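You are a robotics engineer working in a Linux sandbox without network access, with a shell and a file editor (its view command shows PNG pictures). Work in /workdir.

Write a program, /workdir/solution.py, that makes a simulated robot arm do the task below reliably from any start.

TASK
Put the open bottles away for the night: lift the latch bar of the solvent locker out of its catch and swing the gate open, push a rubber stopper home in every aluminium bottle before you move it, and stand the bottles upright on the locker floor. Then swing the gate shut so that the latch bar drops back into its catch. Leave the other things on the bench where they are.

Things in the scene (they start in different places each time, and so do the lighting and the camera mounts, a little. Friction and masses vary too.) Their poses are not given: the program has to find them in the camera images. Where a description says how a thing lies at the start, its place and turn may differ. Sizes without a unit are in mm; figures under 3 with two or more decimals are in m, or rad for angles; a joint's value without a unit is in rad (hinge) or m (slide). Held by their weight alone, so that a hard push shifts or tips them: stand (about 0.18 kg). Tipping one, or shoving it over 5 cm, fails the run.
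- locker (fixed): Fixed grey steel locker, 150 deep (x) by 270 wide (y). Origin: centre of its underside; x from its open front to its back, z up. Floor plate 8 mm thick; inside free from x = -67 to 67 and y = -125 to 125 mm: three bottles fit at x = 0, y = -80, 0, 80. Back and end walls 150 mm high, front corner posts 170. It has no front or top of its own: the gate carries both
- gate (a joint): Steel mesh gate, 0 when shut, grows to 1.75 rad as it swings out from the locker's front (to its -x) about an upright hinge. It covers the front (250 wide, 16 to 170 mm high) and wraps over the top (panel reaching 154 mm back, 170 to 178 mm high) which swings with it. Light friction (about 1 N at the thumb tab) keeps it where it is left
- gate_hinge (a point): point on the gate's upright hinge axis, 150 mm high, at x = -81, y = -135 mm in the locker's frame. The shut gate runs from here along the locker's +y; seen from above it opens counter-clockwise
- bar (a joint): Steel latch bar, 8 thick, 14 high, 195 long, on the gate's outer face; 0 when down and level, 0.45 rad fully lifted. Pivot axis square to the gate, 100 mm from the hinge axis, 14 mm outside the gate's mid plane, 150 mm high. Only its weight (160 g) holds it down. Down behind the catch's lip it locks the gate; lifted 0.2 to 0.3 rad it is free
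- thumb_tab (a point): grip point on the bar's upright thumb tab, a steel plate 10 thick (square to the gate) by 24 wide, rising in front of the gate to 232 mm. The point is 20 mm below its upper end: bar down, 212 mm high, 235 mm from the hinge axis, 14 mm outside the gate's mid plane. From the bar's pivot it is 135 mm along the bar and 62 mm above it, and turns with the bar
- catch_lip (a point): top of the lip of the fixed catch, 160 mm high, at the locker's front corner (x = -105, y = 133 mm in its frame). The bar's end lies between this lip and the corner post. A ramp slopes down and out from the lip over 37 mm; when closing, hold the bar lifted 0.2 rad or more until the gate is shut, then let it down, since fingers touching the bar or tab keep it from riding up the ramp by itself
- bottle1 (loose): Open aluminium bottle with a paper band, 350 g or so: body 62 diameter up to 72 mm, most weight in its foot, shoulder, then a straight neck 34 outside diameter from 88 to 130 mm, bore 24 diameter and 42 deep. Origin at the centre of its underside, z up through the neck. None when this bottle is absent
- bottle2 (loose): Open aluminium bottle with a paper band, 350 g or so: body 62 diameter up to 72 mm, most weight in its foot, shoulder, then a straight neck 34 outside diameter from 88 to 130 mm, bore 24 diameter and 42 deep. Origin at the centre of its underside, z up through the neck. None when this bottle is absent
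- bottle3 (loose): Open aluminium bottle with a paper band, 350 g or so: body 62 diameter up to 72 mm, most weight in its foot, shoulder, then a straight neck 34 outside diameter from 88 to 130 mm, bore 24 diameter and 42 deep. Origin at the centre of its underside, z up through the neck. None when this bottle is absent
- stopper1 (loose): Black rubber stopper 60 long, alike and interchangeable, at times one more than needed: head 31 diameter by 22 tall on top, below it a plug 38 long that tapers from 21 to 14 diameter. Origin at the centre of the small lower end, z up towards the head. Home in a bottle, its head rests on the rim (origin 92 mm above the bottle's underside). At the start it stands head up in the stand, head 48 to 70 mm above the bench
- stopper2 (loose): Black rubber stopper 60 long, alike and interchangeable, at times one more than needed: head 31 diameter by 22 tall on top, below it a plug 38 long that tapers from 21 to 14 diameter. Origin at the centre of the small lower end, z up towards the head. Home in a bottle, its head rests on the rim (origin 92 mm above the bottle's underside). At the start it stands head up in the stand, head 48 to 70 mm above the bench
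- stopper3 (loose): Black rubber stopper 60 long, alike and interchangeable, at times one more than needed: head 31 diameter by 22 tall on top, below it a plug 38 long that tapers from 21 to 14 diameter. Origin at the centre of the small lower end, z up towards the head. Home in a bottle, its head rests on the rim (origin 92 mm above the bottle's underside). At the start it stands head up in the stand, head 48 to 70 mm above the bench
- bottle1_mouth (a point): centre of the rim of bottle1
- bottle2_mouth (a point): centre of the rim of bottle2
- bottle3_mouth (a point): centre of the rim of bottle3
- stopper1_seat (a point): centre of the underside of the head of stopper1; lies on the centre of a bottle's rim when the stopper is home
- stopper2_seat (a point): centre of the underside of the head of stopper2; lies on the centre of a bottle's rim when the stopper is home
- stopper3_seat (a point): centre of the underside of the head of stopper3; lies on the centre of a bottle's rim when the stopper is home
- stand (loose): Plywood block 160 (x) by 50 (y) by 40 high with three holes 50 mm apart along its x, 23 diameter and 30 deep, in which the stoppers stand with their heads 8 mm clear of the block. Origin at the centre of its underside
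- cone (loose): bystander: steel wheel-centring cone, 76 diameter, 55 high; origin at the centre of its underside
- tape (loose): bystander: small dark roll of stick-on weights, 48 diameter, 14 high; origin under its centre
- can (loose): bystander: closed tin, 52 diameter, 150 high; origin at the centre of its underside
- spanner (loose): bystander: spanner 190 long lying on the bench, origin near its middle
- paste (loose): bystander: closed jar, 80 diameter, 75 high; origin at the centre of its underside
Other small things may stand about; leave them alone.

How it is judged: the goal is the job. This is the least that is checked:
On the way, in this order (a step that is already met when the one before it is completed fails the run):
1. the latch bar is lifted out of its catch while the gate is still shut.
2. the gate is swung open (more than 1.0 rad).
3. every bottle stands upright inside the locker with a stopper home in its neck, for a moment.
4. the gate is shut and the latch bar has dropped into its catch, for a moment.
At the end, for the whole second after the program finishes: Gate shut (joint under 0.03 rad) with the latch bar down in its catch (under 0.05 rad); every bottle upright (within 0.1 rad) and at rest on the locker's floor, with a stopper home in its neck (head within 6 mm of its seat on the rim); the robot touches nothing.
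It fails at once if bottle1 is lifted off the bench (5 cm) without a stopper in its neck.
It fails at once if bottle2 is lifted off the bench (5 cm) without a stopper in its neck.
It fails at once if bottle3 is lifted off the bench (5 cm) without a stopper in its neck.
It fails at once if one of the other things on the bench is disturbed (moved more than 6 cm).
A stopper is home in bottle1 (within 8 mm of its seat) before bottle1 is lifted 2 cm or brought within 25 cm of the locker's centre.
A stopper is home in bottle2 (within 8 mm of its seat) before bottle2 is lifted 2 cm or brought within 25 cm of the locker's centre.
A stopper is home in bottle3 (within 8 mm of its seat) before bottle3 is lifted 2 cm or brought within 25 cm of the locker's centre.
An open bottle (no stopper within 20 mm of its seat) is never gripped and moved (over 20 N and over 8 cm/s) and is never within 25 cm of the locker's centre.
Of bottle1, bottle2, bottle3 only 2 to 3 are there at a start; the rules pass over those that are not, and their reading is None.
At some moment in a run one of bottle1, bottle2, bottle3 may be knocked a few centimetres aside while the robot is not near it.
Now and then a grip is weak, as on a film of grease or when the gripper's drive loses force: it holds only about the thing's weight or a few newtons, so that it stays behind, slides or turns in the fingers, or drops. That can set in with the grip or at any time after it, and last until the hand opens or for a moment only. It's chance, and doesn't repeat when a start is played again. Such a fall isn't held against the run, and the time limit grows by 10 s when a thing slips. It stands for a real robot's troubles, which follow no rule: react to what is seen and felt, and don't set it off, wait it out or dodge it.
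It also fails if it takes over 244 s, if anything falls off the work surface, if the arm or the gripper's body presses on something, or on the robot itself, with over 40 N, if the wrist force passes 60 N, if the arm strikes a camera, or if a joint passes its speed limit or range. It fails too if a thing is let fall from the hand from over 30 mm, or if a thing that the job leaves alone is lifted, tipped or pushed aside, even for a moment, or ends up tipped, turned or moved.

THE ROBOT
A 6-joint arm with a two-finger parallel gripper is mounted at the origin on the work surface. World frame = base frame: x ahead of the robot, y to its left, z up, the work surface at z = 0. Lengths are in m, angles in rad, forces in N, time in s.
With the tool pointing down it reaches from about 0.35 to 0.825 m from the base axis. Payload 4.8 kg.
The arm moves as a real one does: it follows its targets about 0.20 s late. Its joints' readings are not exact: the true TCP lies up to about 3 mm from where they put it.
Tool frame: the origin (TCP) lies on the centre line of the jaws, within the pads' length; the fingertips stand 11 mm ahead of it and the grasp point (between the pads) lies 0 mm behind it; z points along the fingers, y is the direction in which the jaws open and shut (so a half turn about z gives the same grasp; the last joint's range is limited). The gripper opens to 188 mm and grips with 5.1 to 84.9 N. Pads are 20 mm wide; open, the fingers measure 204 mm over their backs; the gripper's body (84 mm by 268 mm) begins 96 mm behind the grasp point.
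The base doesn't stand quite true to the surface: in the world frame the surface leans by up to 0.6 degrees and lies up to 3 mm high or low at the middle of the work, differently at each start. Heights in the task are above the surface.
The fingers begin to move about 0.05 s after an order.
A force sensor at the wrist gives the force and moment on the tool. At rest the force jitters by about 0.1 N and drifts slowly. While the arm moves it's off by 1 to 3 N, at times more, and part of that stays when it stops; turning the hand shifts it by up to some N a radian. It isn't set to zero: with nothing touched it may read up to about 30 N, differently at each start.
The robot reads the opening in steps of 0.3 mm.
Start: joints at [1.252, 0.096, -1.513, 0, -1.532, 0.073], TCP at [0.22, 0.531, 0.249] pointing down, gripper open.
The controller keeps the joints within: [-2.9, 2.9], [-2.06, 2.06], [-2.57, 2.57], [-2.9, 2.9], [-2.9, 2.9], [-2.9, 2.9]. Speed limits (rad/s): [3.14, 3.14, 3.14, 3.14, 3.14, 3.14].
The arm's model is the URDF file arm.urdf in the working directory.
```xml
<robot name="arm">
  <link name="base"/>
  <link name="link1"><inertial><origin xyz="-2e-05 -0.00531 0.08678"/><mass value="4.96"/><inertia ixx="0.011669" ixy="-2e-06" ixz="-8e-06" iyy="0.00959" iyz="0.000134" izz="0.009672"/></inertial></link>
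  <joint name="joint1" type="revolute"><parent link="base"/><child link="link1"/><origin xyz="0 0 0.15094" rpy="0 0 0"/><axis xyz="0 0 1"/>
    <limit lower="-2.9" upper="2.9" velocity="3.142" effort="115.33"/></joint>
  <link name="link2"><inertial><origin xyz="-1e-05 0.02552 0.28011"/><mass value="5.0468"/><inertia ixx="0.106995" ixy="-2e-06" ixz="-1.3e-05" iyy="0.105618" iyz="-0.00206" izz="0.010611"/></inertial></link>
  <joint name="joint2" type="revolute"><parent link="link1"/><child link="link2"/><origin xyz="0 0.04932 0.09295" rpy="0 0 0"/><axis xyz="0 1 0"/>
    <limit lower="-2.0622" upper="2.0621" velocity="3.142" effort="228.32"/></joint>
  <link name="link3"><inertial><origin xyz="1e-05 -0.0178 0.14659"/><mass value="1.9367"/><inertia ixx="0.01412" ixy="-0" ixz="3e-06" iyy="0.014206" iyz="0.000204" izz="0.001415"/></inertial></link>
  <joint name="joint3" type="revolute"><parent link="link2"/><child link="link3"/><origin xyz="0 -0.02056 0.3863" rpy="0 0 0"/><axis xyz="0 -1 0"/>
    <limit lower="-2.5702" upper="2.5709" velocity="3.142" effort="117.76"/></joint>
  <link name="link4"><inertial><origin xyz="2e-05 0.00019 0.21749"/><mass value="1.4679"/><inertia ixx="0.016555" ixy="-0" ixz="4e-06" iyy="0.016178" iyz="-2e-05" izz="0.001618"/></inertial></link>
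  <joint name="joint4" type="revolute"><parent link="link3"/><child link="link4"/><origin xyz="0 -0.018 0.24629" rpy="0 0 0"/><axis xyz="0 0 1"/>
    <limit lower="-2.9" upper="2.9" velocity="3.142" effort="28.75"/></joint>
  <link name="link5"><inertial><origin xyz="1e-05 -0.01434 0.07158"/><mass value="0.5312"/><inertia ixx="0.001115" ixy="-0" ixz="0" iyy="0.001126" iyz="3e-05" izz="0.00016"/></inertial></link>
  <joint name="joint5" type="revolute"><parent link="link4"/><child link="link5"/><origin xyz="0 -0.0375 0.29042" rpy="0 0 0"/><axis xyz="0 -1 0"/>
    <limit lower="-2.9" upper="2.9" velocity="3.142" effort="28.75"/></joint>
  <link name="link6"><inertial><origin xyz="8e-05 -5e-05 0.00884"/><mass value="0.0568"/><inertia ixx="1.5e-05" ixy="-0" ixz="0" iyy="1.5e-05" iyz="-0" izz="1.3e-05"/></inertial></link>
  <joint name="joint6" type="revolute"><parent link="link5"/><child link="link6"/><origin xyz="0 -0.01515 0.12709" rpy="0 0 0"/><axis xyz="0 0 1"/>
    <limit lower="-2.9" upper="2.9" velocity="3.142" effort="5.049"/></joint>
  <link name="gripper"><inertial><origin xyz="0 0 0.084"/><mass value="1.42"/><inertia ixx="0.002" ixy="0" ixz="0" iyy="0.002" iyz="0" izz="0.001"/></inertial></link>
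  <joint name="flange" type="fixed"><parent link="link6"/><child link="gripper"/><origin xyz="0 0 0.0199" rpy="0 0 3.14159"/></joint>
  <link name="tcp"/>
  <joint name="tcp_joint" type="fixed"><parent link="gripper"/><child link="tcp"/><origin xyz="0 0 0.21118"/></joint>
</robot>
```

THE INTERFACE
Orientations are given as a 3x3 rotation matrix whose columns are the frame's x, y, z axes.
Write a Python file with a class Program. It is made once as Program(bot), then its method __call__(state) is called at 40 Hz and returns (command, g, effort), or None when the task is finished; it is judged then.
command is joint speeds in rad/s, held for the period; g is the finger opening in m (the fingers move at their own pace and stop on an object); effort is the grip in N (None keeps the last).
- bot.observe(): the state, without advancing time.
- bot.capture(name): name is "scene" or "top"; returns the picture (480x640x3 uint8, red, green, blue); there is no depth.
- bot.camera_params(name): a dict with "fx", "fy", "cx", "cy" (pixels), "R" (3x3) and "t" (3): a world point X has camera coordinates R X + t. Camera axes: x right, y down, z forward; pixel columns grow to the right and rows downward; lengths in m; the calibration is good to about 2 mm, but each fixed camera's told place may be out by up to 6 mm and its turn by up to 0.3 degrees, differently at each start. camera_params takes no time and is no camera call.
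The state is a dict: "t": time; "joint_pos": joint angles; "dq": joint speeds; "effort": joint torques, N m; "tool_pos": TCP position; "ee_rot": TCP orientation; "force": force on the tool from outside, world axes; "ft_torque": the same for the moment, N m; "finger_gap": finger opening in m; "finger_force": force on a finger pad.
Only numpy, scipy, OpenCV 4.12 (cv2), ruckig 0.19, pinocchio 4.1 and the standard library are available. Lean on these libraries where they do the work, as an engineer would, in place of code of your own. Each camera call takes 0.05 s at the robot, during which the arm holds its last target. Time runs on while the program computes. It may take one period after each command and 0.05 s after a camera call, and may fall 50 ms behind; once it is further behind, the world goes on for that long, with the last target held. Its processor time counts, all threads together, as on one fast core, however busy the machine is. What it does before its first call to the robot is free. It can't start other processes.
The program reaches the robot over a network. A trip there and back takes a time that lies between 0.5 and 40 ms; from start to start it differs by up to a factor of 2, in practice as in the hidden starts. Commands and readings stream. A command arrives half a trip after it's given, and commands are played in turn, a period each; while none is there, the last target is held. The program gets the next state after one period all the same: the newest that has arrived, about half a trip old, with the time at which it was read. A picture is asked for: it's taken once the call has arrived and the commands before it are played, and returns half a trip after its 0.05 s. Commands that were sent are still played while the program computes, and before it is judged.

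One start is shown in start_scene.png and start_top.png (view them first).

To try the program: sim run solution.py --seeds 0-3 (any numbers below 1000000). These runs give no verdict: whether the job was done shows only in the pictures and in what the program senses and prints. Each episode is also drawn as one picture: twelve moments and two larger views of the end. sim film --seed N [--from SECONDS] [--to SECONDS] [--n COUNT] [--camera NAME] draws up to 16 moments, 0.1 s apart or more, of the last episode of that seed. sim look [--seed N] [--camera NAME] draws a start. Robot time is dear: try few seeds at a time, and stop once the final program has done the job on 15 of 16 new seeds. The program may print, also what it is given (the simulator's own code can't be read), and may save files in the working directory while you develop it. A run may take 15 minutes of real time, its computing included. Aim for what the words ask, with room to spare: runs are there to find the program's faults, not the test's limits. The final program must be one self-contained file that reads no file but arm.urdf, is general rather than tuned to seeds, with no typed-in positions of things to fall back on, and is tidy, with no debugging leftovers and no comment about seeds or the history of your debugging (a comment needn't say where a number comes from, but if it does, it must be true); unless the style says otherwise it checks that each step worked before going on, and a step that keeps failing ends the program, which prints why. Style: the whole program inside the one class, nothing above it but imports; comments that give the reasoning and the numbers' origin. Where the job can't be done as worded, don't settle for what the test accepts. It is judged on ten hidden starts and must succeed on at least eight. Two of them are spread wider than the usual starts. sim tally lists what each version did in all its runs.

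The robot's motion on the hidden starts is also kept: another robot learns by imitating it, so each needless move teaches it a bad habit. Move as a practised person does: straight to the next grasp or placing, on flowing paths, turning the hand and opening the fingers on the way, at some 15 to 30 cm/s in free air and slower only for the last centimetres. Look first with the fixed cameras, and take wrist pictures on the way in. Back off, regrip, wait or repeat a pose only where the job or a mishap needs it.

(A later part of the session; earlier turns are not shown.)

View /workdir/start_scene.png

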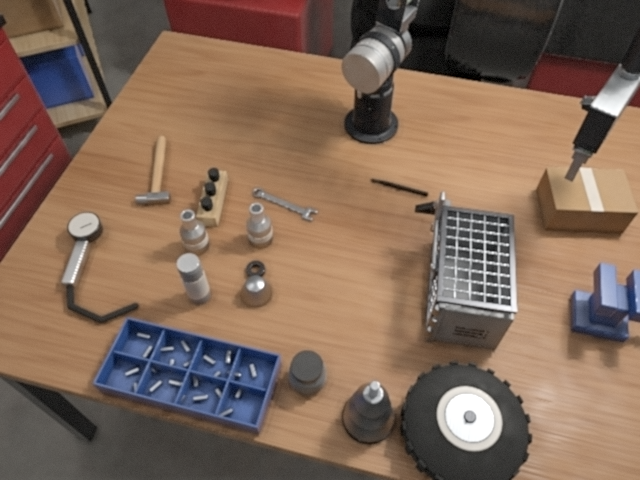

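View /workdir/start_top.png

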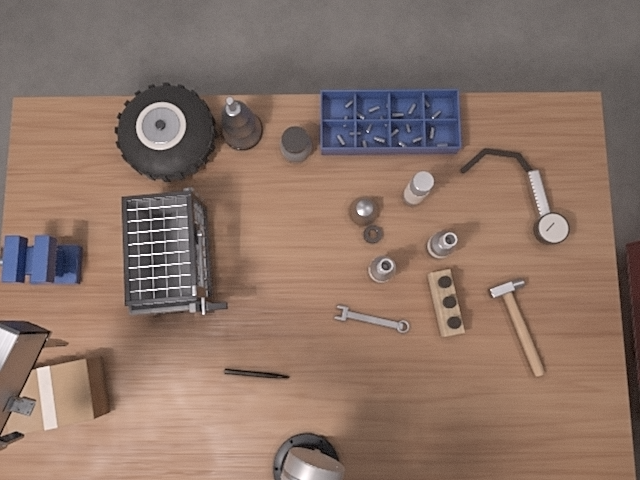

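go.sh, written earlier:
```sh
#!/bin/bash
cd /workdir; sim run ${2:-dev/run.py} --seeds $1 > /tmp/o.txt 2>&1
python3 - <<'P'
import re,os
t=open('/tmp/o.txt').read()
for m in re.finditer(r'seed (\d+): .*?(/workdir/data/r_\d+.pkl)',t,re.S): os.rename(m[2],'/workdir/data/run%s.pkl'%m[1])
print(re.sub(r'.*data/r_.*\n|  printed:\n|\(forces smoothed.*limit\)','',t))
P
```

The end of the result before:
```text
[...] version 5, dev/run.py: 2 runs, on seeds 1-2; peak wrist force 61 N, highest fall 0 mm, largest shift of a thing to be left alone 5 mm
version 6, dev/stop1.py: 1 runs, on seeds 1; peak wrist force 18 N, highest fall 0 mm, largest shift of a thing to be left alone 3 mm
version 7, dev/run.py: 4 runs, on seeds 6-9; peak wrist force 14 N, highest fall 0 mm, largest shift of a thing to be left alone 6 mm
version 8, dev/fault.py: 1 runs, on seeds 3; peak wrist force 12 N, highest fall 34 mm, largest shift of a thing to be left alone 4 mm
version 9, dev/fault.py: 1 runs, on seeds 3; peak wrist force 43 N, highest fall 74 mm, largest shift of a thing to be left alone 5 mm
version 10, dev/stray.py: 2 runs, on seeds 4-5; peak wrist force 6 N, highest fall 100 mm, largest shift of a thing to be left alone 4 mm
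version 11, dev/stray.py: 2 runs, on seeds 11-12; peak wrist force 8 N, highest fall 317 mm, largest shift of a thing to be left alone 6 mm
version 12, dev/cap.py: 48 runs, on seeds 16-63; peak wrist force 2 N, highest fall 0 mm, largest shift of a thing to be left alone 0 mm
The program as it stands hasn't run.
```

```bash
cd /workdir && sed -n 1296,1360p solution.py; cd dev; cat off.py ed.py go.sh run.py fault.py dry.py ends.py; ls ../data | head -100
```

```text
        def lattice(columns, rows):
            steps = [np.arange(n) - (n - 1) / 2 for n in (columns, rows)]
            return np.stack(np.meshgrid(*steps), -1).reshape(-1, 2) * self.WIRE_PITCH @ (1, 1j)

        def at(image, local):
            places = np.complex64(poses[:, :2] @ [[1], [1j]] + np.exp(1j * poses[:, 2:]) * local)
            return self.sample(image, cv2.perspectiveTransform(
                places.view(np.float32).reshape(len(poses), -1, 2), warp))

        warp = self.homography(picture, self.LID)
        # Wires, between their crossings, are lighter than what lies 5 mm to either side.
        wires = np.r_[lattice(4, 9), lattice(5, 8)]
        aside = 0.005 * np.r_[np.ones(36), 1j * np.ones(40)]
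        on = at(picture.blue, wires)
        scores = sum(np.arctan((on - at(picture.blue, wires + way * aside)) / 0.3).mean(1)
                     for way in (1, -1)) / 2
        # The wires alone fit nearly as well one pitch off; the grey frame's edge does not.
        half_x, half_y = self.LID_HALF
        edge = np.r_[half_x + 1j * np.linspace(-0.11, 0.11, 12),
                     1j * half_y + np.linspace(-0.06, 0.06, 6)]
        outward = 0.006 * np.r_[np.ones(12), 1j * np.ones(6)]
        for way in (1, -1):
            scores += 0.25 * (at(picture.grey, way * (edge - outward))
                              - at(picture.grey, way * (edge + outward))).mean(1)
        return scores

    def best_lid(self, picture, pose, dx, dy, dyaw):
        steps = np.stack(np.meshgrid(dx, dy, dyaw), -1).reshape(-1, 3)
        poses = pose + np.c_[steps[:, :2] @ self.turn(pose[2]).T, steps[:, 2]]
        return poses[self.lid_scores(picture, poses).argmax()]

    def refine_lid(self, picture, pose, reach):
        for span, step, turn in ((reach, 0.002, 0.015), (0.002, 0.0007, 0.006),
                                 (0.0006, 0.0002, 0.002)):
            steps = np.arange(-span, span + 1e-6, step)
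            pose = self.best_lid(picture, pose, steps, steps, (-turn, 0, turn))
        return pose

    def find_lid(self, picture):
        """Pose of the gate's top panel: the largest patch of fine grey detail on the bench."""
        detail = np.minimum(np.abs(picture.blue - cv2.GaussianBlur(picture.blue, (0, 0), 2)), 0.15)
        detail = cv2.blur(detail * cv2.erode(picture.grey, np.ones((3, 3))), (5, 5))
        view = cv2.GaussianBlur(self.rectify(detail, picture, self.LID, 0.01), (0, 0), 6,
                                borderType=cv2.BORDER_CONSTANT)
        pose = np.append(self.peaks(view, 0.01, 1)[0], 0.0)
        # Lock on to the wires at any turn, then hop from wire to wire to find the middle.
        within_pitch, hops = np.arange(-0.015, 0.015, 0.004), np.arange(-3, 4)
        pose = self.best_lid(picture, pose, within_pitch, within_pitch, np.arange(0, np.pi, 0.03))
        for _ in range(2):
            pose = self.refine_lid(picture, pose, 0.004)
            pose = self.best_lid(picture, pose, *np.outer(self.WIRE_PITCH, hops), 0)
        return self.refine_lid(picture, pose, 0.002)

    def gate_angle(self, picture, expected=0.0):
        """The gate's angle, within 0.3 rad of the expected one, from its top panel."""
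        angles = np.arange(max(expected - 0.3, 0.0), expected + 0.3, 0.003)
        centres = [self.on_gate(self.LID_CENTRE - self.HINGE, angle) for angle in angles]
        poses = np.c_[centres, self.locker[2] + angles] + self.locker_seen - self.locker
        scores = self.lid_scores(picture, poses)
        return angles[scores.argmax()]
import sys,os; sys.path[:0]=['/workdir','/workdir/dev']; os.chdir('/workdir')
from util import *
from solution import Program
import time
np.set_printoptions(linewidth=200,suppress=True)
class Bot:
    def __init__(s,d): s.d=d
    def capture(s,n): return s.d[n][0]
    def camera_params(s,n): return s.d[n+'_p']
def start(i):
    d=load(i);p=Program(Bot(d)); p.state=d['state']; p.q=p.START; p.pos,p.rot=p.forward(p.q); p.survey(); return p
def mapimg(H):
    c=cv2.applyColorMap(np.uint8(np.clip(H/.2,0,1)*255),cv2.COLORMAP_JET)[...,::-1].copy(); c[H==0]=255; return c
if __name__=='__main__':
  tiles=[]
  for i in range(int(sys.argv[1]),int(sys.argv[2])):
    t=time.process_time()
    try: p=start(i)
    except Program.GiveUp as e: print(i,e); continue
    a,w=p.plan_opening()
    P={n:p.look(n) for n in p.CAMERAS}
    print(i,p.locker.round(3),len(p.bottles),len(p.stoppers),'open',round(a,2),len(w),'t',round(time.process_time()-t,2),'gate',[round(p.gate_angle(P[n]),3) for n in P],
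      [[round(float(p.find(P[n],b.xy,p.RIM,.003)[1]),2) for n in P] for b in p.bottles],'res',[round(1000*float(p.apart(p.find(P['scene'],b.xy,p.RIM,.003)[0],b.xy)),1) for b in p.bottles])
    tr=[]
    for b in w:
        pl=p.parking_place(b); p.pos=p.above(b.xy,.1); tr.append(p.carry_route(b,pl)); b.xy=pl; b.stoppered=True
    p.gate=p.plan_opening()[0]; im=cv2.resize(mapimg(p.height_map()),None,fx=1.45,fy=1.45,interpolation=0)
    for b in sorted(p.bottles,key=lambda b:(not b.stoppered,p.apart(b.xy,p.locker))):
        pl=p.locker_place(b); p.pos=p.above(b.xy,.1); tr.append(p.carry_route(b,pl)); b.xy=pl; b.stoppered=True
    print('    lifts',[round(float(l.max()),3) for _,l in tr])
    for k,l in tr:
        for q,h in zip(p.cell_index(k)*1.45,l): cv2.circle(im,(int(q[1]),int(q[0])),0 if h<.03 else 1 if h<.1 else 2,(0,0,0) if h<.05 else (255,0,255),-1)
    im=im[::-1,::-1].copy(); cv2.putText(im,str(i),(5,270),0,.8,(0,0,0),2); tiles.append(im)
  while len(tiles)%4: tiles.append(tiles[0]*0)
  save('/tmp/a.png',np.vstack([np.hstack(tiles[k:k+4]) for k in range(0,len(tiles),4)]))
class Ed:
    def __enter__(s): s.s=open('/workdir/solution.py').read(); return s
    def __call__(s,a,b):
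        assert s.s.count(a)==1,(s.s.count(a),a)
        s.s=s.s.replace(a,b)
    def between(s,a,b,new):
        assert s.s.count(a)==1,a
        i=s.s.index(a); j=s.s.index(b,i); s.s=s.s[:i]+new+s.s[j:]
    def __exit__(s,e,*a):
        if e is None: open('/workdir/solution.py','w').write(s.s)
#!/bin/bash
cd /workdir; sim run ${2:-dev/run.py} --seeds $1 > /tmp/o.txt 2>&1
python3 - <<'P'
import re,os
t=open('/tmp/o.txt').read()
for m in re.finditer(r'seed (\d+): (?:(?!\nseed ).)*?(/workdir/data/r_\d+.pkl)',t,re.S): os.rename(m[2],'/workdir/data/run%s.pkl'%m[1])
print(re.sub(r'.*data/r_.*\n|  printed:\n|\(forces smoothed.*limit\)','',t))
P
import sys; sys.path[:0]=['/workdir','/workdir/dev']
import numpy as np, pickle, time, inspect, traceback
import solution
np.set_printoptions(precision=4,suppress=True,linewidth=160)
class Rec:
    def __init__(s,bot,p): s.b=bot; s.p=p; s.pics=[]
    def capture(s,n):
        im=s.b.capture(n); s.pics.append((n,'.'.join(f.name for f in traceback.extract_stack()),s.b.observe(),im)); return im
    def observe(s): return s.b.observe()
    def camera_params(s,n): return s.b.camera_params(n)
class Program(solution.Program):
    def __init__(s,bot):
        s.log=[]; s.finds=[]; super().__init__(Rec(bot,s))
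    def tag(s):
        g=s.steps; n=[]
        while g is not None and hasattr(g,'gi_code'): n.append(g.gi_code.co_name); g=g.gi_yieldfrom
        n=[x for x in n if x not in('job','persist','fill_locker','move_bottle','open_gate','follow')]
        return '.'.join(n[-2:])
    def tip_error(s,picture,tip):
        e=super().tip_error(picture,tip); print('  %.1f tip err'%s.state['t'],(e*1000).round(1)); return e
    def press_stopper(s,b,h):
        d=yield from super().press_stopper(b,h)
        L=[l for l in s.log if l['tag'].endswith('press_stopper') and l['t']>s.state['t']-3]; z=s.state['tool_pos'][2]
        M=np.array([l['ft_torque']-s.zero[3:] for l in L]); Z=np.array([l['tool_pos'][2]-z for l in L]); hit=(np.hypot(M[:,0],M[:,1])>.12)&(Z>.0015)&(Z<.039)
        m=np.median(M[hit],0) if hit.sum()>1 else None
        print('  %.1f depth %.1f'%(s.state['t'],d*1000), '' if m is None else 'off %s'%(np.round((1.5+Z[hit].max()*92)*np.array([m[1],-m[0]])/np.hypot(m[0],m[1]),1))); return d
    def glance(s,bottles,*a,**k):
        old=[b.xy.copy() for b in bottles]; super().glance(bottles,*a,**k)
        d=[s.apart(o,b.xy) for o,b in zip(old,bottles)]
        if d and max(d)>.004: print('  %.1f moved'%s.state['t'],(np.array(d)*1000).round(1))
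    def gate_angle(s,*a):
        r=super().gate_angle(*a); print('  gate seen %.3f reckoned %.3f'%(r,s.gate)); return r
    def find_again(s,pic,xy,h,reach):
        r=super().find_again(pic,xy,h,reach); s.finds.append((s.state['t'],pic.name,h,xy.copy(),r[0],float(r[1]),len(s.bot.pics))); return r
    fn=None
    def dump(s):
        if s.fn is None: s.fn='/workdir/data/r_%d.pkl'%(time.time()*1e4); print(s.fn)
        pickle.dump(dict(log=s.log,finds=s.finds,pics=s.bot.pics,told=s.told,cams=s.cameras,bench=s.bench,locker=s.locker_seen),open(s.fn,'wb'))
    def take_stock(s):
        s.dump(); yield from super().take_stock(); s.dump()
        print('  stock',[(b.xy,b.stoppered) for b in s.bottles],len(s.stoppers),s.strays)
    def fault(s,r): return r
    def __call__(s,st):
        try: r=super().__call__(st)
        except Exception: traceback.print_exc(file=sys.stdout); r=None
        s.log.append(dict(st,pc=s.pos.copy(),qc=s.q.copy(),g=s.opening,tag=s.tag() if r else 'end'))
        if np.linalg.norm(s.load(1)[:3])>45 and s.fn is None: s.dump()
        if r is None:
            if s.locker is not None: print('  locker felt',((s.locker-s.locker_seen)*1000).round(1),'in',[(s.in_locker(b.xy)*1000).round() for b in s.bottles])
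            s.bot.capture('top'); s.dump()
            return None
        return s.fault(r)
import sys; sys.path[:0]=['/workdir','/workdir/dev']
import run,json
class Program(run.Program):
    plan=json.load(open('/workdir/dev/fault.json')); cur=None; count={}; until=-1
    def fault(s,r):
        t=s.state['t']; tag=s.tag(); key=next((k for k in('swing_gate','come_over','haul','press_stopper') if k in tag),None)
        if key=='come_over' and s.held is None: key=None
        if key!=s.cur:
            s.cur=key; s.t0=t; s.count[key]=s.count.get(key,0)+1
        for f in s.plan:
            if f[0]==key and f[1]==s.count[key] and t-s.t0>f[2] and len(f)==4:
                f.append(1); s.until=t+f[3]; s.w=s.state['finger_gap']+.004; print('  %.1f INJECT'%t,f)
        if t<s.until and r[1]==0: return r[0],s.w,r[2]
        return r
from off import *
import run
class Dry(solution.Program if False else Program):
    tag=run.Program.tag
    def glance(s,*a,**k): pass
    def tip_error(s,*a): return np.zeros(2)
def dry(i,cls=Dry):
    d=load(i);b=Bot(d);p=cls(b); Q=[p.START]*10; q=p.START.copy(); gap=.188; w=0; log=[]; f=np.zeros(3); zc=None;slow=[]
    for k in range(9000):
        pos,rot=p.forward(np.mean(Q[-10:-5],0)); tag=p.tag(); f=np.zeros(3)
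        if p.opening==0:
            if 'close' in tag: w=.01 if 'tab' in tag else .033 if 'bottle' in tag else .031
        gap=max(gap-.006,w,p.opening) if p.opening<gap else min(gap+.006,p.opening)
        h=pos[2]-p.above(pos,0)[2] if p.locker is not None else 1
        if 'press' in tag and h<.146: f[2]=10
        if 'carry' in tag: f[2]=10 if h<(.114 if p.apart(pos,p.locker)<.12 else .1055) else -3.5
        st=dict(t=k/40,joint_pos=Q[-8],tool_pos=pos,ee_rot=rot,force=f,ft_torque=np.zeros(3),finger_gap=gap); b.observe=lambda:st
        t0=time.process_time(); r=p(st); t0=time.process_time()-t0
        if t0>.1: slow.append((p.tag(),round(t0,2)))
        if r is None: break
        q=q+r[0]/40; Q.append(q); log.append(dict(st,tag=p.tag(),v=r[0],err=np.linalg.norm(p.forward(q)[0]-p.pos)))
    A=lambda k:np.array([l[k] for l in log])
    print(i,'T',k/40,'vmax',np.abs(A('v')).max(0).round(2),'qmax',np.abs(A('joint_pos')).max(0).round(2),'err',A('err').max().round(4))
    return log,A,slow
if __name__=='__main__':
  for i in map(int,sys.argv[1:]): log,A,slow=dry(i)
  print(slow)
  t=A('t');plot('/tmp/a.png',t,[('pos',A('tool_pos')),('z',A('tool_pos')[:,2]),('speed',np.linalg.norm(np.gradient(A('tool_pos'),t,axis=0),axis=1)),('q',A('joint_pos')),('v',A('v'))],[x.split('.')[0][:12] for x in A('tag')])
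import cv2,numpy as np,sys,glob,os
T=[]
for s in sys.argv[1:]:
    f=max(glob.glob(f'/workdir/pics/film_*_{s}.png'),key=os.path.getmtime); a=cv2.imread(f)[675:]
    t=np.hstack([a[60:400,60:560],a[110:450,720:1180]]); cv2.putText(t,s,(5,25),0,.9,(0,255,0),2); T.append(t)
if len(T)%2: T.append(T[0]*0)
cv2.imwrite('/tmp/b.png',np.vstack([np.hstack(T[k:k+2]) for k in range(0,len(T),2)]))
exp1.pkl
run1.pkl
run11.pkl
run12.pkl
run2.pkl
run3.pkl
run4.pkl
run5.pkl
run6.pkl
run7.pkl
run8.pkl
run9.pkl
start0.pkl
start1.pkl
start10.pkl
start11.pkl
start12.pkl
start13.pkl
start14.pkl
start15.pkl
start16.pkl
start17.pkl
start18.pkl
start19.pkl
start2.pkl
start20.pkl
start21.pkl
start22.pkl
start23.pkl
start24.pkl
start25.pkl
start26.pkl
start27.pkl
start28.pkl
start29.pkl
start3.pkl
start30.pkl
start31.pkl
start32.pkl
start33.pkl
start34.pkl
start35.pkl
start36.pkl
start37.pkl
start38.pkl
start39.pkl
start4.pkl
start40.pkl
start41.pkl
start42.pkl
start43.pkl
start44.pkl
start45.pkl
start46.pkl
start47.pkl
start48.pkl
start49.pkl
start5.pkl
start50.pkl
start51.pkl
start52.pkl
start53.pkl
start54.pkl
start55.pkl
start56.pkl
start57.pkl
start58.pkl
start59.pkl
start6.pkl
start60.pkl
start61.pkl
start62.pkl
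start63.pkl
start7.pkl
start8.pkl
start9.pkl
```

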